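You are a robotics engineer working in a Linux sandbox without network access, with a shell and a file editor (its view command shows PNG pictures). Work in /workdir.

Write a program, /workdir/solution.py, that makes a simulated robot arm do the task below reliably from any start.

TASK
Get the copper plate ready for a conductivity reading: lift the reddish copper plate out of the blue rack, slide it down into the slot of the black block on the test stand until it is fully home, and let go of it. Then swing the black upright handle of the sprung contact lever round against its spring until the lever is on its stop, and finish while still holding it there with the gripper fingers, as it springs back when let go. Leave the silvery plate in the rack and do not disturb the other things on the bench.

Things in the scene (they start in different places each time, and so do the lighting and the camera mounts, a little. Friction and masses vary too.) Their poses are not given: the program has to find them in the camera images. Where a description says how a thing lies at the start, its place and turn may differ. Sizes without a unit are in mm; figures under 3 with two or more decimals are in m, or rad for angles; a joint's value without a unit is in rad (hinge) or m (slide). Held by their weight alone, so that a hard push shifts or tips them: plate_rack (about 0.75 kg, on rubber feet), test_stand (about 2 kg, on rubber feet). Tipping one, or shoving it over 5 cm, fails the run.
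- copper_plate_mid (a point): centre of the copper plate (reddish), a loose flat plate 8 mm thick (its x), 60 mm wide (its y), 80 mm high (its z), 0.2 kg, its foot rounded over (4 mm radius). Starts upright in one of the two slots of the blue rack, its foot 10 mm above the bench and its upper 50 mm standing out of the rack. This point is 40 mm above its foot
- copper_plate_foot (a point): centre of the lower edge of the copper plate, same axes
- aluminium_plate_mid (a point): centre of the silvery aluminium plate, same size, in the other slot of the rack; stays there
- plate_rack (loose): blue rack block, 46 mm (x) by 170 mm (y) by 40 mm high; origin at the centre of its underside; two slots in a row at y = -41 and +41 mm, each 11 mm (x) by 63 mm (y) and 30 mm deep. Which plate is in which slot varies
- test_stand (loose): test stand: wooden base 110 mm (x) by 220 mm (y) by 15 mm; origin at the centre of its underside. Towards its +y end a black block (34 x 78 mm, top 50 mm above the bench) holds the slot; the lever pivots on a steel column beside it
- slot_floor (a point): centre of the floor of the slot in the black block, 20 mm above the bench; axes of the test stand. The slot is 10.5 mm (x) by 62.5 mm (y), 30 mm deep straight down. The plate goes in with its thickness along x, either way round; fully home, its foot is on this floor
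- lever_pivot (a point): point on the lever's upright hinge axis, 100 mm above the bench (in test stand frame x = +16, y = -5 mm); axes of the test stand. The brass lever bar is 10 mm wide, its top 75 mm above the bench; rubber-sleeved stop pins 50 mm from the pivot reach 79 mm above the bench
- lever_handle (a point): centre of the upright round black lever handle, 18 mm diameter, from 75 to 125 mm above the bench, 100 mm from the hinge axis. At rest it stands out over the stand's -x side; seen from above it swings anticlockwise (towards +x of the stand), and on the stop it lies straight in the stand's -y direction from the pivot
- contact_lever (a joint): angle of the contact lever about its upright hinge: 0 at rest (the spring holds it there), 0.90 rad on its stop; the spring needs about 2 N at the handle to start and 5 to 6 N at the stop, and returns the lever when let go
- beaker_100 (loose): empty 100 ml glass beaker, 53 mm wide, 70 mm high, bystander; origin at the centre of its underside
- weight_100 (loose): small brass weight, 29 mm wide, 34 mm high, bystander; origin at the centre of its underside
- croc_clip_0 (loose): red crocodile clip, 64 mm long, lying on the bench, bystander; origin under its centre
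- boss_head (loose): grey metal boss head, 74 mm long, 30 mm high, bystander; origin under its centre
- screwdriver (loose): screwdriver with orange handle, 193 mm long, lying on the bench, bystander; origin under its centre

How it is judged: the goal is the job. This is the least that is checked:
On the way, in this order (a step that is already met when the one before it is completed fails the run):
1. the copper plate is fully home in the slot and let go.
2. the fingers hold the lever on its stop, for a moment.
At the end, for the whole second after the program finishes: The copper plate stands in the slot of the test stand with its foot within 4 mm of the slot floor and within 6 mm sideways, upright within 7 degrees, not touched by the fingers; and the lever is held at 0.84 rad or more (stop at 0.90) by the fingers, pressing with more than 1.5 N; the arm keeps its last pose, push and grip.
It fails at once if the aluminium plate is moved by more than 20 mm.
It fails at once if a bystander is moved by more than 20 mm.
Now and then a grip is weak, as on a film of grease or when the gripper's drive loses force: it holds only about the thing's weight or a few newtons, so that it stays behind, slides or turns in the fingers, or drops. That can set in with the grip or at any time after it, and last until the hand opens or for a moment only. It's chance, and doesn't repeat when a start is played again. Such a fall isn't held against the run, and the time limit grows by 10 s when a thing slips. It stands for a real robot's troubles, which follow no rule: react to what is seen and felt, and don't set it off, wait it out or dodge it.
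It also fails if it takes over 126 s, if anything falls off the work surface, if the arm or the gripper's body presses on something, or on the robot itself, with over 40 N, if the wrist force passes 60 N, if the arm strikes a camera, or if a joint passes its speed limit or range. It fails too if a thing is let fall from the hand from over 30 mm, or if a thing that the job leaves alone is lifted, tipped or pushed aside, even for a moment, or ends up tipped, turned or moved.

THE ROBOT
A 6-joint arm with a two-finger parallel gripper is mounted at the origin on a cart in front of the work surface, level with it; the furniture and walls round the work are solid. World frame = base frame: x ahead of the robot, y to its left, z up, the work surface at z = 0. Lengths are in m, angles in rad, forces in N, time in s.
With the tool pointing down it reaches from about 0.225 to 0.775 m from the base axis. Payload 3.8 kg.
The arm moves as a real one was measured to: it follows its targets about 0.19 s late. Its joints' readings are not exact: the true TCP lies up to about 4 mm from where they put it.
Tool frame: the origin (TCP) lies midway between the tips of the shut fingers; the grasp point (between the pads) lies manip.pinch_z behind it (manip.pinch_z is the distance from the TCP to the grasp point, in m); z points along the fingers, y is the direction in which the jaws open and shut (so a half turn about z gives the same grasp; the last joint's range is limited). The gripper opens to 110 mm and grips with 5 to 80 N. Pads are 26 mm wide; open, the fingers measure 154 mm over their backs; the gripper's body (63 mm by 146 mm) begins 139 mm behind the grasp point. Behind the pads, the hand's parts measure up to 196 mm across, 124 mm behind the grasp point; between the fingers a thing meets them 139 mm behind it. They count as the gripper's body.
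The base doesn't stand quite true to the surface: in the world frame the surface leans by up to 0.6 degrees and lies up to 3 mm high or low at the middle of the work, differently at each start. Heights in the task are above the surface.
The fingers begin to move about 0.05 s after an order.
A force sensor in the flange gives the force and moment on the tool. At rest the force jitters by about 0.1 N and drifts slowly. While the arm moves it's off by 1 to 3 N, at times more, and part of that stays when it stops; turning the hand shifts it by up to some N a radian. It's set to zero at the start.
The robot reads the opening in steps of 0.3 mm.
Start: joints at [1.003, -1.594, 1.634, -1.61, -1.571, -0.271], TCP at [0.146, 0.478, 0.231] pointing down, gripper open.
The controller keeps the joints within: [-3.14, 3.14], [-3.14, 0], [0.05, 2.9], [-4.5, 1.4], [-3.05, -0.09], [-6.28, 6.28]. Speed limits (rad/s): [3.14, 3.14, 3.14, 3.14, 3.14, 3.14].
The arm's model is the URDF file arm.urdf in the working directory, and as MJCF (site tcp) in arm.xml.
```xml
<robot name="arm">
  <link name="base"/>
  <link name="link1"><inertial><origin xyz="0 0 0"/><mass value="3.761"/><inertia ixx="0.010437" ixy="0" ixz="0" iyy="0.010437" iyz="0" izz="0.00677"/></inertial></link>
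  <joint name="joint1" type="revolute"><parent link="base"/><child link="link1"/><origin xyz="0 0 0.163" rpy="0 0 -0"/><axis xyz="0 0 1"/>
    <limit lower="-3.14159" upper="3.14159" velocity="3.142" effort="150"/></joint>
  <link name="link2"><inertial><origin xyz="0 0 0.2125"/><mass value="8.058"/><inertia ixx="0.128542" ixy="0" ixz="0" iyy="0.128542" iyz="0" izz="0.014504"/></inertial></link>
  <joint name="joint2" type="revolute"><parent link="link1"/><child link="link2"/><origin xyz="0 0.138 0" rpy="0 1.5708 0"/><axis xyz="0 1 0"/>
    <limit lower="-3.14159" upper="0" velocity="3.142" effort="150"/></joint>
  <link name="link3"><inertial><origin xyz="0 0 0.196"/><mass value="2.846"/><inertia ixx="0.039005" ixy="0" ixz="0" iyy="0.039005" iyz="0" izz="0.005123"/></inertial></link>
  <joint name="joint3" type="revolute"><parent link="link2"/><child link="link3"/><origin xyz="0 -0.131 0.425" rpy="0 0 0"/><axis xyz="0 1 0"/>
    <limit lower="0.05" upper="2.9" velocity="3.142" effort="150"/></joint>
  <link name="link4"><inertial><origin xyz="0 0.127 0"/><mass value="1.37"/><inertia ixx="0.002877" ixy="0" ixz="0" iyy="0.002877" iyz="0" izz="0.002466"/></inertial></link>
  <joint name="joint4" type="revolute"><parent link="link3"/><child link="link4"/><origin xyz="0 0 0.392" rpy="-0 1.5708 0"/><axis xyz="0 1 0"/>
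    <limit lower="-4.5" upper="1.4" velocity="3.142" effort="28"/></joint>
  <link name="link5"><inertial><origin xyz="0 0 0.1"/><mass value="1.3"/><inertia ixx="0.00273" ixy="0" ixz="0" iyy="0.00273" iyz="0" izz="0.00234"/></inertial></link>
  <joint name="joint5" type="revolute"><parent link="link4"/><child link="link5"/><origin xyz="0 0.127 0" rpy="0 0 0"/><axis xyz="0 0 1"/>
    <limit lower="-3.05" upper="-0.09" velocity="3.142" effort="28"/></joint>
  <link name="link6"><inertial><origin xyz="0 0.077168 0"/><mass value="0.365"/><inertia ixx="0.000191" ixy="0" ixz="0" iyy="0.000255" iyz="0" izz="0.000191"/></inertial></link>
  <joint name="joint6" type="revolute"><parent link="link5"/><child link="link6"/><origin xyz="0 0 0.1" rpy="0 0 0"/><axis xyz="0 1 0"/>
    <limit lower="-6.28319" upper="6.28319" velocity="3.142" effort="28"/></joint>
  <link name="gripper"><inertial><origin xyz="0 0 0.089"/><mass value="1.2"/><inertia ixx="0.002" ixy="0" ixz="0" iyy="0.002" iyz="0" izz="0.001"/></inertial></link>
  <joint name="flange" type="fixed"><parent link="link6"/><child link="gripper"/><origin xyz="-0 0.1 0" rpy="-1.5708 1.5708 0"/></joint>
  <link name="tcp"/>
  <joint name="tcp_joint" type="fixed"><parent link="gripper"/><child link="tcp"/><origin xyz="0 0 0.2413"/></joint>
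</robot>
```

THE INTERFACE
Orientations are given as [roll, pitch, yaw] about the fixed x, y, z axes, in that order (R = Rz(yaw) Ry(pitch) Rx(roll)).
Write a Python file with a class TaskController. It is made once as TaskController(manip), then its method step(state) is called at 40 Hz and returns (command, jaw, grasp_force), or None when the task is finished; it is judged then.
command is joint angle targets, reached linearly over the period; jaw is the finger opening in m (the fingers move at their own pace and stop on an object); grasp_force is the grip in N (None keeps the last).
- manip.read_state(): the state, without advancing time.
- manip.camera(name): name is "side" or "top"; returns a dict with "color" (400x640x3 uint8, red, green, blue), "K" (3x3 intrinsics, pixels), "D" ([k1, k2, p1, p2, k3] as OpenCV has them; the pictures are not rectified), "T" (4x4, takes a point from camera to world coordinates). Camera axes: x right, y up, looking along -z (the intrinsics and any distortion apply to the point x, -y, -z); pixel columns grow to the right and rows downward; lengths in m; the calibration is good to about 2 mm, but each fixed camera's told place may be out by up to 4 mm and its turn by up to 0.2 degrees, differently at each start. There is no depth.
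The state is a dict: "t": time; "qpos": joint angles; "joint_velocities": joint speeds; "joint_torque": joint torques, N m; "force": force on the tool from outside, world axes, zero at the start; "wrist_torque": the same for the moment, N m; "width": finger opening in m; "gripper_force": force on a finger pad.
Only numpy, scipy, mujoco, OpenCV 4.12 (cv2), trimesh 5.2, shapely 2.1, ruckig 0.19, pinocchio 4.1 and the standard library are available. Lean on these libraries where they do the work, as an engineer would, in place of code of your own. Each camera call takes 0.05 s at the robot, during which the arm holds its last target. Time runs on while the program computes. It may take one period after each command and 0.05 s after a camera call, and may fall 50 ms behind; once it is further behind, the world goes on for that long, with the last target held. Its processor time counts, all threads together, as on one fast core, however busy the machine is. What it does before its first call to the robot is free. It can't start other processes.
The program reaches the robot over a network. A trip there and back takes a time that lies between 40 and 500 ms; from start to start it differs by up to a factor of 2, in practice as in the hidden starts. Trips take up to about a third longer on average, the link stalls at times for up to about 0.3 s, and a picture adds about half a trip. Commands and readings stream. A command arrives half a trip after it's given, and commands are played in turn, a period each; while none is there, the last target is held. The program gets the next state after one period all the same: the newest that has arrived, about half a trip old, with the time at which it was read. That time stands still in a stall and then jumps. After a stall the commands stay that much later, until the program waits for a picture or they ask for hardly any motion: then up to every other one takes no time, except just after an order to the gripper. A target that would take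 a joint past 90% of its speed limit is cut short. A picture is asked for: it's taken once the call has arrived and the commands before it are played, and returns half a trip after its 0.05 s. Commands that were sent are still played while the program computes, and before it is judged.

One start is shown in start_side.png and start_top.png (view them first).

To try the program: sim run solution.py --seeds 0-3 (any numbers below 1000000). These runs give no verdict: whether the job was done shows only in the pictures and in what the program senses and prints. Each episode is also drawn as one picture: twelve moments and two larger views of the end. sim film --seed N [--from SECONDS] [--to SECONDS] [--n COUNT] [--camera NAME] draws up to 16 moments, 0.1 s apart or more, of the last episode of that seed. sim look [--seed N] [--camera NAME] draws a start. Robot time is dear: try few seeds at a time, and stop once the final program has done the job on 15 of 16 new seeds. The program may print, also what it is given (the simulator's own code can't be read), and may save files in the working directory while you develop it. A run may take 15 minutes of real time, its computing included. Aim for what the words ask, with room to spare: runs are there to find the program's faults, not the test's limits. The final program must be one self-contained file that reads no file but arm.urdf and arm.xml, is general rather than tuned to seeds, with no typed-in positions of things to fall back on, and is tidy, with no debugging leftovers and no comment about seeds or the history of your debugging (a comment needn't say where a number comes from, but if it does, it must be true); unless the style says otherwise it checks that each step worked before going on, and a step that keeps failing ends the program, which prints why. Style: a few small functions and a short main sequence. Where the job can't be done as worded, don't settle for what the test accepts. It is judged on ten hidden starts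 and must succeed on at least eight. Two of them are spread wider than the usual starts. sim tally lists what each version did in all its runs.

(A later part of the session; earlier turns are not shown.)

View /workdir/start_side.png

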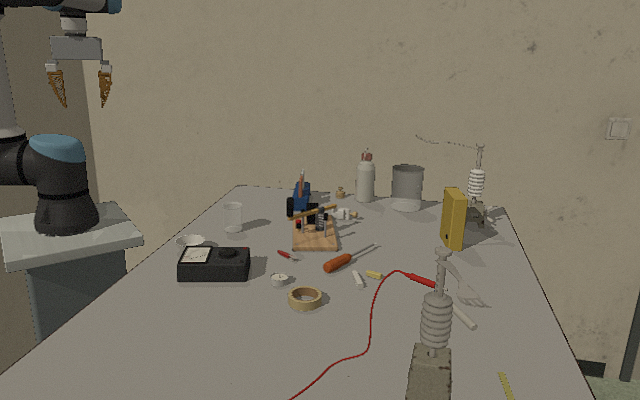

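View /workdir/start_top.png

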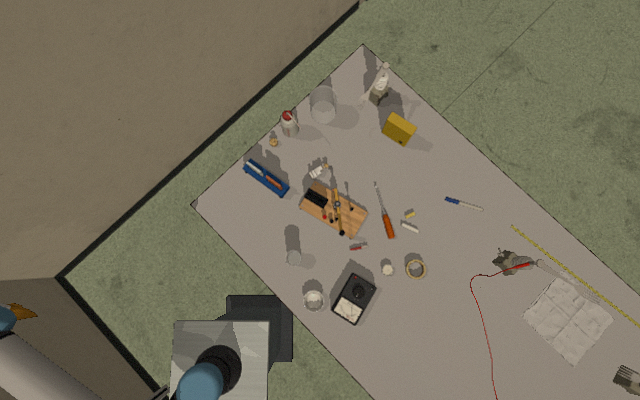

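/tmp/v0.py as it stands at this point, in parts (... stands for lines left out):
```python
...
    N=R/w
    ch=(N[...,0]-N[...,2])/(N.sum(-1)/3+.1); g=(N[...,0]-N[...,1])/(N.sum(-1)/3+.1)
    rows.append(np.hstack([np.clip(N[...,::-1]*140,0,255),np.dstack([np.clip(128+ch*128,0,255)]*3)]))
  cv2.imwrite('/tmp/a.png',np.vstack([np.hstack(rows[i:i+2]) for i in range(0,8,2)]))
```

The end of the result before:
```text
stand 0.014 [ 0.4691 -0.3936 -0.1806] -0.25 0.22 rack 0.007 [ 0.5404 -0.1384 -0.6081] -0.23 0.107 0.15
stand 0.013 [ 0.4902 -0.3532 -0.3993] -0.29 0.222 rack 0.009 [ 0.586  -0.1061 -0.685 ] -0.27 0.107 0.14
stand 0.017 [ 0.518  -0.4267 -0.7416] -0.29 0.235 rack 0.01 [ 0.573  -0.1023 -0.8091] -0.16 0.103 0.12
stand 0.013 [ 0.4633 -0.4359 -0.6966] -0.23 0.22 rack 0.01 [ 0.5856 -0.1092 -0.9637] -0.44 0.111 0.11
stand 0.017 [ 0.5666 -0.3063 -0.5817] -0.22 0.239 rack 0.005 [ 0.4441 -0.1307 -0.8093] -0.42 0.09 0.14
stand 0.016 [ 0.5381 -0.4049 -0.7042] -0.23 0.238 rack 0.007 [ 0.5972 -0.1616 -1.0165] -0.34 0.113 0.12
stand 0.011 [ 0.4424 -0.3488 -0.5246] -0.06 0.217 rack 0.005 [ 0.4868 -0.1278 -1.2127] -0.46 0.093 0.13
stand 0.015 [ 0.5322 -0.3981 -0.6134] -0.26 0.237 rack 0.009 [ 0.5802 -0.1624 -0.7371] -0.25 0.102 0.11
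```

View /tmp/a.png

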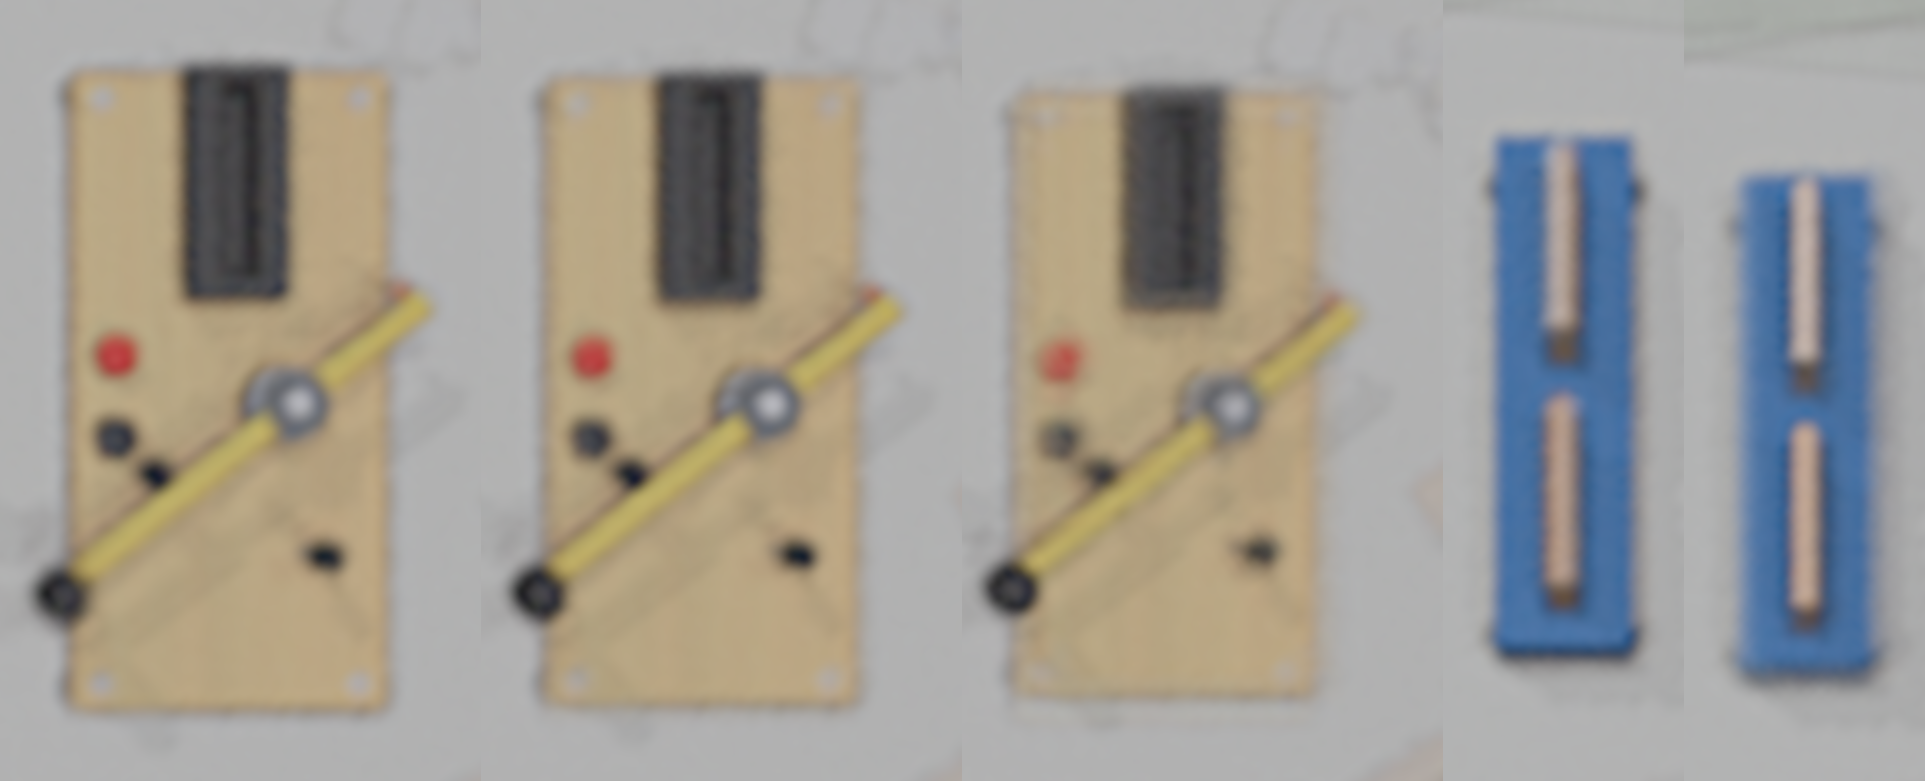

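```bash
cd /workdir; cat > base.py <<'E'
import itertools
import cv2, mujoco
import numpy as np
from scipy.optimize import least_squares
from scipy.special import expit
from scipy.spatial.transform import Rotation
DT=0.025
def place(pose, points):
    x, y, yaw = pose
    return Rotation.from_euler("z", yaw).apply(points) + [x, y, 0]
def box(size, centre):
    return np.array(list(itertools.product((-.5, .5), repeat=3))) * size + centre
def project(cam, points):
    local = (points - cam["T"][:3, 3]) @ cam["T"][:3, :3] * [1, -1, -1]
    return cv2.projectPoints(local, np.zeros(3), np.zeros(3), cam["K"], np.asarray(cam["D"]))[0][:, 0]
def unproject(cam, pixels, z):
    u = cv2.undistortPoints(np.float64(pixels).reshape(-1, 1, 2), cam["K"], np.asarray(cam["D"]))[:, 0]
    rays = np.c_[u[:, 0], -u[:, 1], -np.ones(len(u))] @ cam["T"][:3, :3].T
    eye = cam["T"][:3, 3]
    return eye + rays * (z - eye[2]) / rays[:, 2:]
def inside(cam, corners, pixels):
    uv = project(cam, corners)
    hull = uv[cv2.convexHull(np.float32(uv), returnPoints=False)[:, 0]]
    edges = np.roll(hull, -1, 0) - hull
    normals = edges[:, ::-1] * [-1, 1] / np.linalg.norm(edges, axis=1)[:, None]
    return (pixels @ normals.T - (hull * normals).sum(1)).min(1)
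PIX=np.dstack(np.meshgrid(np.arange(640.),np.arange(400.))).reshape(-1,2)
def warmth(cam):
    im=cam['color'].astype(float)
    rgb=im/np.median(im[120:280,260:420].reshape(-1,3),0)
    return (rgb[...,0]-rgb[...,2])/(rgb.mean(-1)+.1)
def find(cam,m,size,hole=None):
    best=None
    for c in cv2.findContours(np.uint8(m>.3),cv2.RETR_EXTERNAL,cv2.CHAIN_APPROX_NONE)[0]:
        if len(c)<40: continue
        (x,y),(w,h),a=cv2.minAreaRect(np.float32(unproject(cam,c,size[2]/2)[:,:2])); a=np.radians(a)
        if w>h: w,h,a=h,w,a-np.pi/2
        e=abs(w-size[0])+abs(h-size[1])
        if best is None or e<best[0]: best=(e,np.array([x,y,a]))
    pose=best[1]; B=box(size,[0,0,size[2]/2]); px,v=PIX,m.ravel()
    d=inside(cam,place(pose,B),px); k=abs(d)<4
    if hole is not None:
        lv=lambda p: v[inside(cam,place(p,hole),px)>0].mean()
        if lv(pose+[0,0,np.pi])<lv(pose): pose=pose+[0,0,np.pi]
        k&=inside(cam,place(pose,hole),px)<-2
    px,v,d=px[k],v[k],d[k]
    t=np.clip(v/np.median(v[(d>1.5)&(d<3)]),0,1)
    r=least_squares(lambda p:expit((inside(cam,place(p[:3],B),px)+p[3])/.3)-t,[*pose,0],x_scale=[.003,.003,.03,1],loss='soft_l1',f_scale=.2)
    return r.x[:3]
class Arm:
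    def __init__(s,manip):
        s.m=mujoco.MjModel.from_xml_path('arm.xml'); s.d=mujoco.MjData(s.m); s.manip=manip
        s.state=manip.read_state(); s.q=np.array(s.state['qpos']); s.pose=s.fk(s.q); s.jaw=.11; s.grip=20.
    def frame(s,q):
        s.d.qpos[:]=q; mujoco.mj_kinematics(s.m,s.d); mujoco.mj_comPos(s.m,s.d)
        return s.d.site_xpos[0].copy(), s.d.site_xmat[0].reshape(3,3).copy()
    def fk(s,q):
        p,R=s.frame(q); return np.r_[p,np.arctan2(R[1,1],R[0,1])]
    def go(s,pose):
        c,n=np.cos(pose[3]),np.sin(pose[3]); Rg=np.array([[-n,c,0],[c,n,0],[0,0,-1]])
        J=np.zeros((6,6))
        for _ in range(3):
            p,R=s.frame(s.q); mujoco.mj_jacSite(s.m,s.d,J[:3],J[3:],0)
            s.q=s.q+np.linalg.solve(J,np.r_[pose[:3]-p,Rotation.from_matrix(Rg@R.T).as_rotvec()])
        s.pose=np.array(pose)
        yield
    def move(s,goal,speed=.3,tmin=.5):
        a=s.pose.copy(); goal=np.array(goal)
        T=max(tmin,np.linalg.norm(goal[:3]-a[:3])/speed,abs(goal[3]-a[3])/1.)
        n=int(T/DT)
        for u in np.arange(1,n+1)/n: yield from s.go(a+(goal-a)*u**3*(10-15*u+6*u*u))
    def line(s,goal,speed):
        a=s.pose.copy(); goal=np.array(goal); n=int(np.linalg.norm(goal[:3]-a[:3])/speed/DT)+1
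        for u in np.arange(1,n+1)/n: yield from s.go(a+(goal-a)*u)
    def wait(s,T):
        for _ in range(int(T/DT)): yield
def near(a,ref): return ref+(a-ref+np.pi/2)%np.pi-np.pi/2
E
cat > exp1.py <<'E'
exec(open('base.py').read())
import pickle,time
class TaskController:
    def __init__(s,manip):
        s.manip=manip; s.a=Arm(manip); s.g=s.main(); s.log=[]; s.tag=''; s.pics={}
    def step(s,st):
        s.a.state=st
        try: next(s.g)
        except StopIteration:
            pickle.dump((s.log,s.pics,s.info),open('data/exp1.pkl','wb')); return None
        s.log.append((s.tag,st,s.a.pose.copy(),s.a.fk(st['qpos']),s.a.jaw))
        return s.a.q,s.a.jaw,s.a.grip
    def pic(s,n):
        s.pics[n]=(s.manip.camera('side'),s.manip.camera('top'),s.a.pose.copy())
    def main(s):
        a=s.a; cam=s.manip.camera('top'); m=warmth(cam)
        stand=find(cam,m,(.11,.22,.015),box((.034,.078,.035),(0,.07,.0325))); rack=find(cam,-m,(.046,.17,.04))
        ys=[m.ravel()[inside(cam,place(rack,box((.008,.06,.05),(0,y,.065))),PIX)>0].mean() for y in (-.041,.041)]
        print(stand,rack,ys,a.pose); s.info=(stand,rack)
        p=place(rack,[0,(-.041,.041)[np.argmax(ys)],0]); yaw=near(rack[2],a.pose[3]-1.2)
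        a.jaw=.04; s.tag='transit'
        yield from a.move([*p[:2],.2,yaw],.35)
        yield from a.move([*p[:2],.11,yaw],.15); yield from a.wait(.5); s.pic('hover')
        s.tag='down'; yield from a.move([*p[:2],.055,yaw],.06); yield from a.wait(1)
        s.tag='close'; a.grip=10
        for w in np.arange(.026,.004,-.0001): a.jaw=w; yield
        yield from a.wait(1); s.tag='firm'; a.jaw=0; a.grip=40; yield from a.wait(1)
        s.pic('grip')
        s.tag='lift'; yield from a.line([*p[:2],.095,yaw],.02); yield from a.move([*p[:2],.15,yaw],.1);yield from a.wait(1)
        s.tag='carry'; p=place(stand,[0,.07,0]); yaw=near(stand[2],yaw)
        yield from a.move([*p[:2],.15,yaw],.2); yield from a.move([*p[:2],.107,yaw],.08); yield from a.wait(1); s.pic('above')
        s.tag='insert'; f0=a.state['force']
        while a.pose[2]>.055 and a.state['force'][2]-f0[2]<5: yield from a.go(a.pose-[0,0,.004*DT,0])
        s.tag='stop'; yield from a.wait(1.5); s.pic('in'); print(a.pose)
E
sim run exp1.py --seeds 0
cat > /tmp/show.py <<'E'
import pickle,sys,numpy as np
np.set_printoptions(precision=2,suppress=True,linewidth=200,formatter={'float':lambda x:f'{x:7.2f}'})
log=pickle.load(open(sys.argv[1],'rb'))[0]; k=int(sys.argv[2]); tags=sys.argv[3:]
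for i,(tag,st,c,m,j) in enumerate(log):
    if i%k or (tags and tag not in tags): continue
    y=c[3]; R=np.array([[np.cos(y),np.sin(y),0],[-np.sin(y),np.cos(y),0],[0,0,1]])
    print(f"{tag:8s}{st['t']:6.2f} cz{c[2]*1e3:6.1f} e",R@(m-c)[:3]*1e3,'F',R@st['force'],'M',R@st['wrist_torque']*10,f"j{j*1e3:5.1f} w{st['width']*1e3:5.1f} g{st['gripper_force']:5.1f}")
E
python3 /tmp/show.py data/exp1.pkl 8; ls pics
```

```text
seed 0: ran (40.24 s, 0.12 s of it while the program computed)
  peaks (forces smoothed over 0.04 s; joint_speed as a share of its limit): {'wrist_N': 37.18, 'joint_speed': 0.52}
  printed:
    [ 0.51820072 -0.42656473 -0.74190811] [ 0.57303794 -0.10227816 -0.80877942] [np.float64(0.71463993413364), np.float64(-0.03574484004364423)] [0.14622098 0.47812622 0.23109213 2.84480865]
    [ 0.56549943 -0.37496209  0.0609      2.39968454]
seed 0 drawn, picture: /workdir/pics/film_9_0.png
1 run
transit   0.00 cz 231.1 e [   0.01   -0.01    0.00] F [   0.00    0.00    0.00] M [  -0.00    0.01    0.00] j 40.0 w110.5 g  0.0
transit   0.85 cz 230.8 e [   6.05   -4.99    0.33] F [  -0.02    0.07    0.04] M [   0.05   -0.01   -0.12] j 40.0 w110.5 g  0.0
transit   1.05 cz 229.2 e [  35.30  -27.66    1.94] F [   0.01    0.21   -0.07] M [  -0.01    0.03    0.00] j 40.0 w110.5 g  0.0
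transit   1.26 cz 226.0 e [  97.94  -68.72    5.11] F [  -0.07   -0.02    0.08] M [  -0.09   -0.11    0.00] j 40.0 w 93.5 g  0.0
transit   1.47 cz 221.4 e [ 192.72 -114.37    9.58] F [   0.82   -0.65   -0.15] M [  -0.79   -1.27   -0.01] j 40.0 w 41.7 g  0.0
transit   1.66 cz 215.9 e [ 298.55 -142.85   14.19] F [   1.33   -1.08    0.47] M [  -1.05   -2.52    0.09] j 40.0 w 40.0 g  0.0
transit   1.83 cz 210.4 e [ 387.62 -144.79   18.01] F [   1.80   -1.09   -0.07] M [  -0.96   -2.57   -0.00] j 40.0 w 40.0 g  0.0
transit   2.07 cz 205.6 e [ 404.46 -118.10   18.68] F [  -0.71   -0.30   -0.83] M [  -0.62   -1.52    0.06] j 40.0 w 40.0 g  0.0
transit   2.27 cz 202.2 e [ 373.37  -89.00   16.84] F [   0.13   -1.83    1.35] M [  -0.38   -0.34    0.09] j 40.0 w 40.0 g  0.0
transit   2.47 cz 200.5 e [ 292.24  -62.68   13.17] F [  -1.84   -1.84    0.15] M [  -0.49    1.20    0.20] j 40.0 w 40.0 g  0.0
transit   2.66 cz 200.0 e [ 192.01  -40.42    9.17] F [  -3.74   -1.73   -0.25] M [  -0.19    2.21    0.26] j 40.0 w 40.0 g  0.0
transit   2.87 cz 190.7 e [  94.86  -20.21   14.33] F [  -6.04   -0.80    0.34] M [  -0.18    3.58    0.28] j 40.0 w 40.0 g  0.0
transit   3.07 cz 141.2 e [  33.84   -7.19   60.63] F [  -4.85   -1.95    0.15] M [  -0.19    4.06    0.27] j 40.0 w 40.0 g  0.0
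transit   3.27 cz 110.5 e [   6.88   -1.39   89.77] F [  -5.24   -1.81    0.49] M [  -0.40    2.97    0.37] j 40.0 w 40.0 g  0.0
transit   3.44 cz 110.0 e [   1.03   -0.25   88.56] F [  -4.25   -1.52    1.38] M [  -0.53    1.71    0.30] j 40.0 w 40.0 g  0.0
transit   3.67 cz 110.0 e [  -0.59   -0.26   57.42] F [  -4.12   -1.21    0.44] M [  -0.59    1.52    0.23] j 40.0 w 40.0 g  0.0
down      5.41 cz 109.9 e [  -0.02    0.01    0.09] F [  -4.51   -1.91   -0.17] M [  -0.76    1.66    0.44] j 40.0 w 40.0 g  0.0
down      5.60 cz 102.6 e [  -0.02    0.00    7.44] F [  -4.70   -1.57   -0.32] M [  -0.83    1.58    0.32] j 40.0 w 40.0 g  0.0
down      5.82 cz  82.5 e [   0.02    0.01   27.48] F [  -4.64   -2.11   -0.17] M [  -0.75    1.69    0.28] j 40.0 w 40.0 g  0.0
down      6.01 cz  62.4 e [  -0.01    0.02   47.51] F [  -4.38   -1.96   -0.07] M [  -0.75    1.59    0.32] j 40.0 w 40.0 g  0.0
down      6.21 cz  55.1 e [  -0.10   -0.05   51.30] F [  -4.77   -1.21    0.70] M [  -0.71    1.90    0.31] j 40.0 w 40.0 g  0.0
down      6.39 cz  55.0 e [  -0.19   -0.08   38.38] F [  -4.79   -1.42    0.17] M [  -0.68    1.78    0.37] j 40.0 w 40.0 g  0.0
down      6.61 cz  55.0 e [  -0.08   -0.03   16.51] F [  -4.31   -1.40   -0.45] M [  -0.62    1.72    0.30] j 40.0 w 40.0 g  0.0
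down      6.81 cz  55.0 e [   0.03    0.02    3.57] F [  -4.90   -1.45   -0.53] M [  -0.73    1.73    0.21] j 40.0 w 40.0 g  0.0
down      7.01 cz  55.0 e [   0.03    0.02    0.43] F [  -4.45   -1.54    0.15] M [  -0.71    1.59    0.27] j 40.0 w 40.0 g  0.0
down      7.21 cz  55.0 e [  -0.00    0.00    0.05] F [  -4.16   -1.66    0.13] M [  -0.71    1.55    0.20] j 40.0 w 40.0 g  0.0
close     7.41 cz  55.0 e [  -0.01    0.01    0.00] F [  -4.29   -1.60    0.13] M [  -0.60    1.63    0.37] j 25.5 w 40.0 g  0.0
close     7.61 cz  55.0 e [  -0.02   -0.00    0.02] F [  -4.37   -1.89    0.04] M [  -0.68    1.64    0.38] j 24.7 w 40.0 g  0.0
close     7.81 cz  55.0 e [  -0.00    0.02   -0.01] F [  -4.49   -1.83   -0.12] M [  -0.70    1.65    0.40] j 23.9 w 40.0 g  0.0
close     7.99 cz  55.0 e [   0.01    0.00   -0.00] F [  -4.47   -1.81   -0.04] M [  -0.67    1.67    0.21] j 23.1 w 25.9 g  0.0
close     8.21 cz  55.0 e [  -0.00   -0.00    0.00] F [  -4.36   -1.93    0.20] M [  -0.70    1.66    0.23] j 22.3 w 24.6 g  0.0
close     8.38 cz  55.0 e [  -0.00   -0.01    0.02] F [  -4.21   -1.94    0.01] M [  -0.68    1.62    0.33] j 21.5 w 23.9 g  0.0
close     8.61 cz  55.0 e [   0.00   -0.00   -0.01] F [  -4.36   -1.78    0.13] M [  -0.72    1.59    0.21] j 20.7 w 23.3 g  0.0
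close     8.82 cz  55.0 e [  -0.00    0.02   -0.01] F [  -4.18   -1.79   -0.16] M [  -0.71    1.60    0.22] j 19.9 w 22.3 g  0.0
close     9.01 cz  55.0 e [  -0.01    0.01    0.00] F [  -4.32   -1.91    0.01] M [  -0.57    1.73    0.27] j 19.1 w 21.6 g  0.0
close     9.22 cz  55.0 e [  -0.01    0.00    0.01] F [  -4.48   -1.70    0.15] M [  -0.77    1.60    0.36] j 18.3 w 20.7 g  0.0
close     9.41 cz  55.0 e [  -0.01    0.02    0.01] F [  -4.27   -1.85    0.08] M [  -0.76    1.64    0.27] j 17.5 w 20.0 g  0.0
close     9.61 cz  55.0 e [  -0.01    0.01    0.01] F [  -4.49   -1.85    0.01] M [  -0.66    1.60    0.31] j 16.7 w 19.0 g  0.0
close     9.80 cz  55.0 e [   0.00    0.00   -0.01] F [  -4.31   -1.94   -0.09] M [  -0.71    1.55    0.24] j 15.9 w 18.4 g  0.0
close    10.01 cz  55.0 e [  -0.00    0.00    0.01] F [  -4.48   -1.77    0.14] M [  -0.86    1.75    0.23] j 15.1 w 17.7 g  0.0
close    10.21 cz  55.0 e [   0.00    0.01   -0.01] F [  -4.42   -1.87   -0.02] M [  -0.69    1.67    0.21] j 14.3 w 16.7 g  0.0
close    10.41 cz  55.0 e [  -0.00   -0.01   -0.01] F [  -4.36   -1.70    0.09] M [  -0.82    1.60    0.22] j 13.5 w 16.1 g  0.0
close    10.60 cz  55.0 e [  -0.01   -0.01    0.02] F [  -4.55   -2.03    0.35] M [  -0.76    1.57    0.25] j 12.7 w 15.4 g  0.0
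close    10.81 cz  55.0 e [   0.01    0.00   -0.01] F [  -4.43   -1.79    0.21] M [  -0.75    1.56    0.21] j 11.9 w 14.4 g  0.0
close    11.00 cz  55.0 e [  -0.01    0.01    0.01] F [  -4.55   -1.99   -0.08] M [  -0.62    1.55    0.32] j 11.1 w 13.8 g  0.0
close    11.21 cz  55.0 e [   0.00    0.00    0.00] F [  -4.41   -1.85    0.03] M [  -0.63    1.58    0.24] j 10.3 w 12.8 g  0.0
close    11.42 cz  55.0 e [   0.01    0.00   -0.00] F [  -4.54   -1.57    0.12] M [  -0.67    1.66    0.36] j  9.5 w 12.1 g  0.0
close    11.61 cz  55.0 e [  -0.01    0.00    0.01] F [  -4.35   -1.66    0.04] M [  -0.71    1.67    0.38] j  8.7 w 11.2 g  0.0
close    11.81 cz  55.0 e [   0.01   -0.00   -0.01] F [  -4.38   -1.82    0.05] M [  -0.72    1.69    0.22] j  7.9 w 10.5 g  0.0
close    12.01 cz  55.0 e [  -0.02    0.01    0.02] F [  -4.78   -1.73   -0.18] M [  -0.75    1.98    0.33] j  7.1 w  9.5 g  0.1
close    12.20 cz  55.0 e [   0.02   -0.01   -0.01] F [  -4.26   -1.90    0.25] M [  -0.66    0.64    0.25] j  6.3 w  8.9 g  0.7
close    12.41 cz  55.0 e [   0.20   -0.04   -0.05] F [  -2.13   -1.58    1.16] M [  -0.54   -5.53    0.20] j  5.5 w  8.2 g  4.6
close    12.62 cz  55.0 e [   0.32   -0.05   -0.05] F [  -1.54   -1.86    2.32] M [  -0.06   -9.69    0.08] j  4.7 w  7.5 g 10.0
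close    12.79 cz  55.0 e [   0.36   -0.05   -0.07] F [  -1.40   -1.98    2.20] M [  -0.10   -9.66    0.07] j  4.1 w  7.5 g 10.0
close    13.01 cz  55.0 e [   0.34   -0.05   -0.06] F [  -1.65   -1.88    2.28] M [  -0.14   -9.65    0.03] j  4.1 w  7.5 g 10.0
close    13.18 cz  55.0 e [   0.36   -0.05   -0.06] F [  -1.44   -1.82    2.12] M [  -0.09   -9.56    0.15] j  4.1 w  7.5 g 10.0
close    13.40 cz  55.0 e [   0.36   -0.06   -0.06] F [  -1.39   -1.74    2.22] M [  -0.09   -9.81    0.06] j  4.1 w  7.5 g 10.0
close    13.61 cz  55.0 e [   0.35   -0.04   -0.05] F [  -1.41   -1.93    2.31] M [  -0.08   -9.65   -0.04] j  4.1 w  7.5 g 10.0
firm     13.81 cz  55.0 e [   0.35   -0.04   -0.07] F [  -1.25   -1.65    2.21] M [   0.01   -9.72   -0.10] j  0.0 w  7.5 g 10.0
firm     14.02 cz  55.0 e [   0.33   -0.04   -0.05] F [  -1.45   -1.79    2.38] M [  -0.03   -9.68    0.08] j  0.0 w  7.5 g 10.0
firm     14.20 cz  55.0 e [   0.37   -0.06   -0.08] F [  -1.44   -1.93    2.18] M [  -0.04   -9.63    0.06] j  0.0 w  7.5 g 10.0
firm     14.39 cz  55.0 e [   0.39   -0.06   -0.06] F [  -0.86   -1.70    2.65] M [   0.23  -11.38    0.06] j  0.0 w  6.2 g 39.9
firm     14.61 cz  55.0 e [   0.39   -0.04   -0.05] F [  -0.98   -1.63    2.71] M [   0.22  -11.48    0.07] j  0.0 w  6.2 g 39.9
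lift     16.36 cz  56.0 e [   0.40   -0.05   -1.05] F [  -1.01   -1.81    2.70] M [   0.29  -11.45    0.03] j  0.0 w  6.2 g 39.9
lift     16.57 cz  59.9 e [   0.38   -0.05   -4.99] F [  -1.00   -1.87    2.71] M [   0.21  -11.39   -0.03] j  0.0 w  6.2 g 39.9
lift     16.77 cz  63.9 e [   0.38   -0.05   -8.94] F [  -1.02   -1.67    2.71] M [   0.27  -11.42    0.14] j  0.0 w  6.2 g 39.9
lift     16.97 cz  67.8 e [   0.35    0.03  -12.51] F [  -3.90   -1.45   -3.61] M [  -1.31   -0.84   -0.06] j  0.0 w  6.2 g 40.0
lift     17.17 cz  71.8 e [   0.37    0.06  -13.84] F [  -3.62   -1.75   -3.07] M [  -1.02   -1.02    0.08] j  0.0 w  6.2 g 40.0
lift     17.36 cz  75.7 e [   0.33    0.07  -14.21] F [  -3.96   -1.23   -3.69] M [  -0.96   -0.71    0.12] j  0.0 w  6.2 g 40.0
lift     17.57 cz  79.7 e [   0.31    0.06  -14.07] F [  -3.08   -2.12   -4.84] M [  -0.98   -0.92    0.02] j  0.0 w  6.2 g 40.0
lift     17.77 cz  83.6 e [   0.30    0.06  -14.05] F [  -3.31   -1.55   -3.74] M [  -0.89   -0.58    0.11] j  0.0 w  6.2 g 40.0
lift     17.95 cz  87.6 e [   0.28    0.07  -14.37] F [  -3.56   -2.32   -2.80] M [  -1.07   -0.19    0.18] j  0.0 w  6.2 g 40.0
lift     18.16 cz  91.5 e [   0.27    0.05  -14.19] F [  -4.03   -1.74   -3.75] M [  -1.09   -0.03    0.21] j  0.0 w  6.2 g 40.0
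lift     18.34 cz  95.1 e [   0.24    0.04  -14.18] F [  -4.65   -1.37   -3.11] M [  -0.89    0.61    0.19] j  0.0 w  6.2 g 40.0
lift     18.56 cz 115.2 e [   0.17    0.06  -30.24] F [  -3.98   -1.30   -2.29] M [  -0.78    1.58    0.28] j  0.0 w  6.2 g 40.0
lift     18.76 cz 147.2 e [   0.17    0.05  -58.27] F [  -4.31   -1.76   -2.82] M [  -0.92    1.62    0.26] j  0.0 w  6.2 g 40.0
lift     18.95 cz 150.0 e [   0.19    0.04  -57.29] F [  -4.75   -2.14   -3.45] M [  -0.90    1.80    0.33] j  0.0 w  6.2 g 40.0
lift     19.13 cz 150.0 e [   0.38    0.12  -49.35] F [  -4.67   -0.83   -4.51] M [  -0.91    1.62    0.20] j  0.0 w  6.2 g 40.0
lift     19.35 cz 150.0 e [  -0.17   -0.08  -18.73] F [  -5.03   -1.22   -3.92] M [  -0.76    1.71    0.27] j  0.0 w  6.2 g 40.0
lift     19.57 cz 150.0 e [  -0.06   -0.05   -2.52] F [  -4.86   -2.10   -2.41] M [  -1.03    1.62    0.33] j  0.0 w  6.2 g 40.0
lift     19.77 cz 150.0 e [   0.13    0.04   -0.53] F [  -4.50   -1.98   -2.60] M [  -0.89    1.65    0.28] j  0.0 w  6.2 g 40.0
carry    19.97 cz 150.0 e [   1.07   -0.69   -0.29] F [  -4.65   -1.88   -2.58] M [  -0.97    1.61    0.24] j  0.0 w  6.2 g 40.0
carry    20.17 cz 150.0 e [  18.92  -15.07   -0.24] F [  -4.31   -1.87   -2.64] M [  -0.91    1.65    0.28] j  0.0 w  6.2 g 40.0
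carry    20.34 cz 150.0 e [  62.71  -52.00   -0.23] F [  -4.62   -1.83   -2.64] M [  -0.89    1.63    0.32] j  0.0 w  6.2 g 40.0
carry    20.55 cz 150.0 e [ 117.04 -101.24   -0.25] F [  -4.32   -1.96   -3.00] M [  -1.53    1.12    0.33] j  0.0 w  6.2 g 40.0
carry    20.77 cz 150.0 e [ 151.27 -135.51   -0.22] F [  -2.37   -2.17   -3.56] M [  -2.92   -0.53    0.16] j  0.0 w  6.2 g 40.0
carry    20.97 cz 150.0 e [ 139.31 -127.42   -0.03] F [  -4.92   -1.90   -4.08] M [  -2.38   -0.28    0.18] j  0.0 w  6.2 g 40.0
carry    21.17 cz 149.0 e [  92.61  -85.69    1.06] F [  -5.43   -2.43   -2.11] M [  -0.86    1.48    0.29] j  0.0 w  6.2 g 40.0
carry    21.35 cz 126.6 e [  49.06  -45.94   23.52] F [  -4.93   -0.84   -1.85] M [   0.37    2.95    0.20] j  0.0 w  6.2 g 40.0
carry    21.55 cz 107.3 e [  14.72  -13.79   42.43] F [  -3.17   -0.40   -2.37] M [   1.04    3.72    0.37] j  0.0 w  6.2 g 40.0
carry    21.76 cz 107.0 e [   2.13   -1.86   42.24] F [  -3.89   -2.18   -1.69] M [  -0.29    2.36    0.29] j  0.0 w  6.2 g 40.0
carry    21.95 cz 107.0 e [   0.15   -0.25   31.00] F [  -3.67   -1.97   -1.75] M [  -0.68    1.64    0.28] j  0.0 w  6.2 g 40.0
carry    22.16 cz 107.0 e [   0.28   -0.04    7.72] F [  -3.14   -1.22   -4.24] M [  -0.69    1.62    0.22] j  0.0 w  6.2 g 40.0
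carry    22.36 cz 107.0 e [   0.25   -0.00    0.69] F [  -3.42   -1.84   -2.49] M [  -0.82    1.52    0.26] j  0.0 w  6.2 g 40.0
carry    22.56 cz 107.0 e [   0.19   -0.02   -0.19] F [  -4.13   -1.60   -2.47] M [  -0.85    1.63    0.21] j  0.0 w  6.2 g 40.0
insert   24.27 cz 106.4 e [   0.19   -0.01    0.28] F [  -4.02   -1.64   -2.64] M [  -0.82    1.62    0.23] j  0.0 w  6.2 g 40.0
insert   24.45 cz 105.6 e [   0.18   -0.00    1.10] F [  -4.15   -1.69   -2.68] M [  -0.86    1.66    0.32] j  0.0 w  6.2 g 40.0
insert   24.67 cz 104.8 e [   0.19   -0.02    1.87] F [  -3.94   -1.63   -2.65] M [  -0.88    1.63    0.18] j  0.0 w  6.2 g 40.0
insert   24.88 cz 104.0 e [   0.18   -0.03    2.30] F [  -3.82   -1.65   -2.41] M [  -0.61    1.57    0.19] j  0.0 w  6.2 g 40.0
insert   25.07 cz 103.2 e [   0.19   -0.02    2.46] F [  -4.11   -1.50   -2.67] M [  -0.85    1.50    0.35] j  0.0 w  6.2 g 40.0
insert   25.28 cz 102.4 e [   0.17   -0.02    2.52] F [  -4.12   -1.20   -2.46] M [  -0.71    1.54    0.17] j  0.0 w  6.2 g 40.0
insert   25.48 cz 101.6 e [   0.18   -0.02    2.56] F [  -4.01   -1.75   -2.64] M [  -0.82    1.65    0.29] j  0.0 w  6.2 g 40.0
insert   25.65 cz 100.8 e [   0.19   -0.02    2.67] F [  -4.07   -1.47   -2.32] M [  -0.76    1.60    0.35] j  0.0 w  6.2 g 40.0
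insert   25.88 cz 100.0 e [   0.18   -0.01    2.54] F [  -3.83   -1.42   -2.18] M [  -0.66    1.58    0.26] j  0.0 w  6.2 g 40.0
insert   26.08 cz  99.2 e [   0.18   -0.03    2.55] F [  -3.83   -1.38   -1.71] M [  -0.71    1.58    0.38] j  0.0 w  6.2 g 40.0
insert   26.28 cz  98.4 e [   0.18   -0.02    2.55] F [  -3.73   -1.36   -2.57] M [  -0.64    1.64    0.18] j  0.0 w  6.2 g 40.0
insert   26.48 cz  97.6 e [   0.18   -0.00    2.55] F [  -4.03   -1.05   -2.31] M [  -0.72    1.52    0.14] j  0.0 w  6.2 g 40.0
insert   26.66 cz  96.8 e [   0.20   -0.03    2.62] F [  -3.62   -1.33   -2.32] M [  -0.59    1.50    0.21] j  0.0 w  6.2 g 40.0
insert   26.88 cz  96.0 e [   0.18   -0.02    2.53] F [  -3.89   -0.85   -2.58] M [  -0.67    1.58    0.06] j  0.0 w  6.2 g 40.0
insert   26.92 cz  95.2 e [   0.20   -0.02    3.19] F [  -4.02   -1.13   -2.71] M [  -0.58    1.56    0.26] j  0.0 w  6.2 g 40.0
insert   27.28 cz  94.4 e [   0.19   -0.01    2.53] F [  -4.13   -1.83   -2.91] M [  -0.97    1.67    0.19] j  0.0 w  6.2 g 40.0
insert   27.48 cz  93.6 e [   0.18    0.01    2.91] F [  -3.93   -1.65   -2.36] M [  -0.87    1.60    0.28] j  0.0 w  6.2 g 40.0
insert   27.68 cz  92.8 e [   0.18   -0.01    3.15] F [  -3.66   -1.63   -2.78] M [  -0.64    1.55    0.25] j  0.0 w  6.2 g 40.0
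insert   27.88 cz  92.0 e [   0.19   -0.01    3.17] F [  -3.75   -1.19   -2.45] M [  -0.69    1.49    0.27] j  0.0 w  6.2 g 40.0
insert   28.07 cz  91.2 e [   0.19   -0.02    3.19] F [  -3.95   -1.35   -2.40] M [  -0.85    1.54    0.27] j  0.0 w  6.2 g 40.0
insert   28.27 cz  90.4 e [   0.19   -0.01    3.21] F [  -3.51   -1.29   -2.87] M [  -0.69    1.46    0.23] j  0.0 w  6.2 g 40.0
insert   28.42 cz  89.6 e [   0.20   -0.02    3.39] F [  -3.59   -1.38   -2.06] M [  -0.78    1.61    0.15] j  0.0 w  6.2 g 40.0
insert   28.66 cz  88.8 e [   0.21   -0.01    3.21] F [  -4.12   -1.83   -2.14] M [  -0.85    0.78    0.27] j  0.0 w  6.2 g 40.0
insert   28.88 cz  88.0 e [   0.33   -0.01    3.14] F [  -2.24   -1.37   -2.06] M [  -0.66   -3.37   -0.12] j  0.0 w  6.2 g 40.0
insert   29.08 cz  87.2 e [   0.38   -0.04    3.21] F [  -2.24   -1.37   -1.79] M [  -0.54   -4.58   -0.14] j  0.0 w  6.2 g 40.0
insert   29.27 cz  86.4 e [   0.40   -0.02    3.26] F [  -2.51   -1.35   -2.24] M [  -0.52   -4.44   -0.30] j  0.0 w  6.2 g 40.0
insert   29.47 cz  85.6 e [   0.41   -0.01    3.31] F [  -2.33   -1.62   -2.16] M [  -0.58   -4.54   -0.22] j  0.0 w  6.2 g 40.0
insert   29.68 cz  84.8 e [   0.41   -0.03    3.23] F [  -2.23   -1.54   -2.71] M [  -0.83   -4.52   -0.25] j  0.0 w  6.2 g 40.0
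insert   29.86 cz  84.0 e [   0.42   -0.03    3.33] F [  -2.11   -1.97   -2.19] M [  -0.69   -4.68   -0.24] j  0.0 w  6.2 g 40.0
insert   30.08 cz  83.2 e [   0.42   -0.02    3.24] F [  -2.49   -1.54   -2.13] M [  -0.75   -4.71   -0.34] j  0.0 w  6.2 g 40.0
insert   30.15 cz  82.4 e [   0.41   -0.02    3.76] F [  -2.17   -1.37   -1.77] M [  -0.80   -4.72   -0.42] j  0.0 w  6.2 g 40.0
insert   30.48 cz  81.6 e [   0.40   -0.03    3.25] F [  -2.46   -1.80   -2.01] M [  -0.74   -4.71   -0.27] j  0.0 w  6.2 g 40.0
insert   30.68 cz  80.8 e [   0.42   -0.05    3.27] F [  -2.28   -1.48   -1.90] M [  -0.78   -4.89   -0.33] j  0.0 w  6.2 g 40.0
insert   30.88 cz  80.0 e [   0.43   -0.03    3.24] F [  -2.16   -1.38   -1.51] M [  -0.59   -4.98   -0.42] j  0.0 w  6.2 g 40.0
insert   31.08 cz  79.2 e [   0.44   -0.02    3.23] F [  -2.25   -1.33   -1.84] M [  -0.64   -5.05   -0.42] j  0.0 w  6.2 g 40.0
insert   31.27 cz  78.4 e [   0.42   -0.02    3.30] F [  -2.43   -1.81   -2.42] M [  -0.70   -5.08   -0.36] j  0.0 w  6.2 g 40.0
insert   31.47 cz  77.6 e [   0.43   -0.04    3.30] F [  -1.75   -1.48   -1.91] M [  -0.75   -5.26   -0.43] j  0.0 w  6.2 g 40.0
insert   31.68 cz  76.8 e [   0.44   -0.03    3.26] F [  -2.12   -1.54   -1.97] M [  -0.59   -5.33   -0.41] j  0.0 w  6.2 g 40.0
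insert   31.86 cz  76.0 e [   0.44   -0.03    3.32] F [  -2.13   -1.62   -1.77] M [  -0.74   -5.23   -0.33] j  0.0 w  6.2 g 40.0
insert   32.07 cz  75.2 e [   0.44   -0.04    3.32] F [  -2.04   -1.74   -1.92] M [  -0.68   -5.44   -0.38] j  0.0 w  6.2 g 40.0
insert   32.28 cz  74.4 e [   0.44   -0.04    3.24] F [  -2.11   -1.72   -1.96] M [  -0.75   -5.57   -0.38] j  0.0 w  6.2 g 40.0
insert   32.49 cz  73.6 e [   0.45   -0.04    3.19] F [  -1.61   -1.81   -2.11] M [  -0.54   -5.75   -0.44] j  0.0 w  6.2 g 40.0
insert   32.68 cz  72.8 e [   0.46   -0.02    3.21] F [  -2.11   -1.13   -1.68] M [  -0.51   -5.59   -0.33] j  0.0 w  6.2 g 40.0
insert   32.86 cz  72.0 e [   0.46   -0.02    3.32] F [  -1.55   -1.11   -1.80] M [  -0.49   -5.77   -0.55] j  0.0 w  6.2 g 40.0
insert   33.08 cz  71.2 e [   0.44   -0.03    3.24] F [  -1.72   -1.47   -1.44] M [  -0.48   -5.90   -0.27] j  0.0 w  6.2 g 40.0
insert   33.27 cz  70.4 e [   0.45   -0.02    3.26] F [  -2.15   -2.00   -1.82] M [  -0.59   -5.91   -0.39] j  0.0 w  6.2 g 40.0
insert   33.48 cz  69.6 e [   0.46   -0.03    3.23] F [  -1.54   -1.95   -1.86] M [  -0.67   -6.00   -0.30] j  0.0 w  6.2 g 40.0
insert   33.67 cz  68.8 e [   0.46   -0.05    3.31] F [  -2.05   -1.54   -1.87] M [  -0.63   -6.08   -0.50] j  0.0 w  6.2 g 40.0
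insert   33.86 cz  68.0 e [   0.47   -0.03    3.33] F [  -1.96   -1.51   -1.74] M [  -0.58   -6.04   -0.38] j  0.0 w  6.2 g 40.0
insert   34.08 cz  67.2 e [   0.47   -0.04    3.22] F [  -1.97   -1.57   -1.72] M [  -0.56   -6.21   -0.49] j  0.0 w  6.2 g 40.0
insert   34.28 cz  66.4 e [   0.46   -0.01    3.23] F [  -1.67   -1.45   -1.69] M [  -0.68   -6.12   -0.46] j  0.0 w  6.2 g 40.0
insert   34.48 cz  65.6 e [   0.47   -0.03    3.25] F [  -1.92   -1.50   -1.81] M [  -0.69   -6.18   -0.54] j  0.0 w  6.2 g 40.0
insert   34.66 cz  64.8 e [   0.47   -0.03    3.32] F [  -1.48   -1.64   -1.38] M [  -0.75   -6.38   -0.46] j  0.0 w  6.2 g 40.0
insert   34.87 cz  64.0 e [   0.49   -0.05    3.27] F [  -1.54   -1.72   -1.70] M [  -0.75   -6.36   -0.51] j  0.0 w  6.2 g 40.0
insert   35.08 cz  63.2 e [   0.48   -0.04    3.22] F [  -2.14   -1.49   -2.10] M [  -0.59   -6.47   -0.53] j  0.0 w  6.2 g 40.0
insert   35.27 cz  62.4 e [   0.47   -0.03    3.30] F [  -1.77   -1.24   -1.93] M [  -0.62   -6.54   -0.44] j  0.0 w  6.2 g 40.0
insert   35.48 cz  61.6 e [   0.49   -0.04    3.21] F [  -1.72   -1.13   -2.11] M [  -0.48   -6.48   -0.44] j  0.0 w  6.2 g 40.0
stop     35.66 cz  60.9 e [   0.42   -0.08    3.45] F [  -0.02   -1.56    2.78] M [  -0.91  -13.06   -0.58] j  0.0 w  6.2 g 40.0
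stop     35.88 cz  60.9 e [   0.32   -0.07    3.21] F [   3.48   -1.04   10.08] M [  -0.82  -24.22   -0.69] j  0.0 w  6.2 g 40.0
stop     36.08 cz  60.9 e [   0.23   -0.12    2.97] F [   6.48   -1.41   17.36] M [  -0.91  -34.70   -0.75] j  0.0 w  6.2 g 40.0
stop     36.28 cz  60.9 e [   0.12   -0.12    2.75] F [   9.85   -1.54   24.41] M [  -0.79  -46.16   -0.84] j  0.0 w  6.2 g 40.0
stop     36.48 cz  60.9 e [   0.02   -0.15    2.54] F [  12.83   -1.58   30.81] M [  -0.55  -56.24   -0.96] j  0.0 w  6.2 g 40.0
stop     36.68 cz  60.9 e [   0.01   -0.16    2.48] F [  14.03   -1.45   32.65] M [  -0.32  -59.60   -0.83] j  0.0 w  6.2 g 40.0
stop     36.88 cz  60.9 e [  -0.00   -0.16    2.48] F [  14.16   -1.70   32.76] M [  -0.40  -59.61   -0.94] j  0.0 w  6.2 g 40.0
stop     37.09 cz  60.9 e [  -0.01   -0.15    2.48] F [  14.18   -1.66   32.90] M [  -0.38  -59.91   -0.93] j  0.0 w  6.2 g 40.0
film_9_0.png
```

View /workdir/pics/film_9_0.png

```bash
cd /workdir; cat > /tmp/p.py <<'E'
exec(open('base.py').read())
import pickle,sys
log,pics,info=pickle.load(open(sys.argv[1],'rb'))
rows=[[],[]]
for n,(s,t,p) in pics.items():
    for r,c in zip(rows,(s,t)):
        u,v=project(c,p[None,:3])[0]; x,y=int(u)-40,int(v)-50
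        im=cv2.resize(c['color'][y:y+100,x:x+80,::-1],None,fx=6,fy=6,interpolation=cv2.INTER_CUBIC)
        cv2.circle(im,(int((u-x+.5)*6),int((v-y+.5)*6)),3,(0,255,0),-1); r.append(im)
cv2.imwrite('/tmp/a.png',np.vstack([np.hstack(r) for r in rows]))
E
python3 /tmp/p.py data/exp1.pkl
```

View /tmp/a.png

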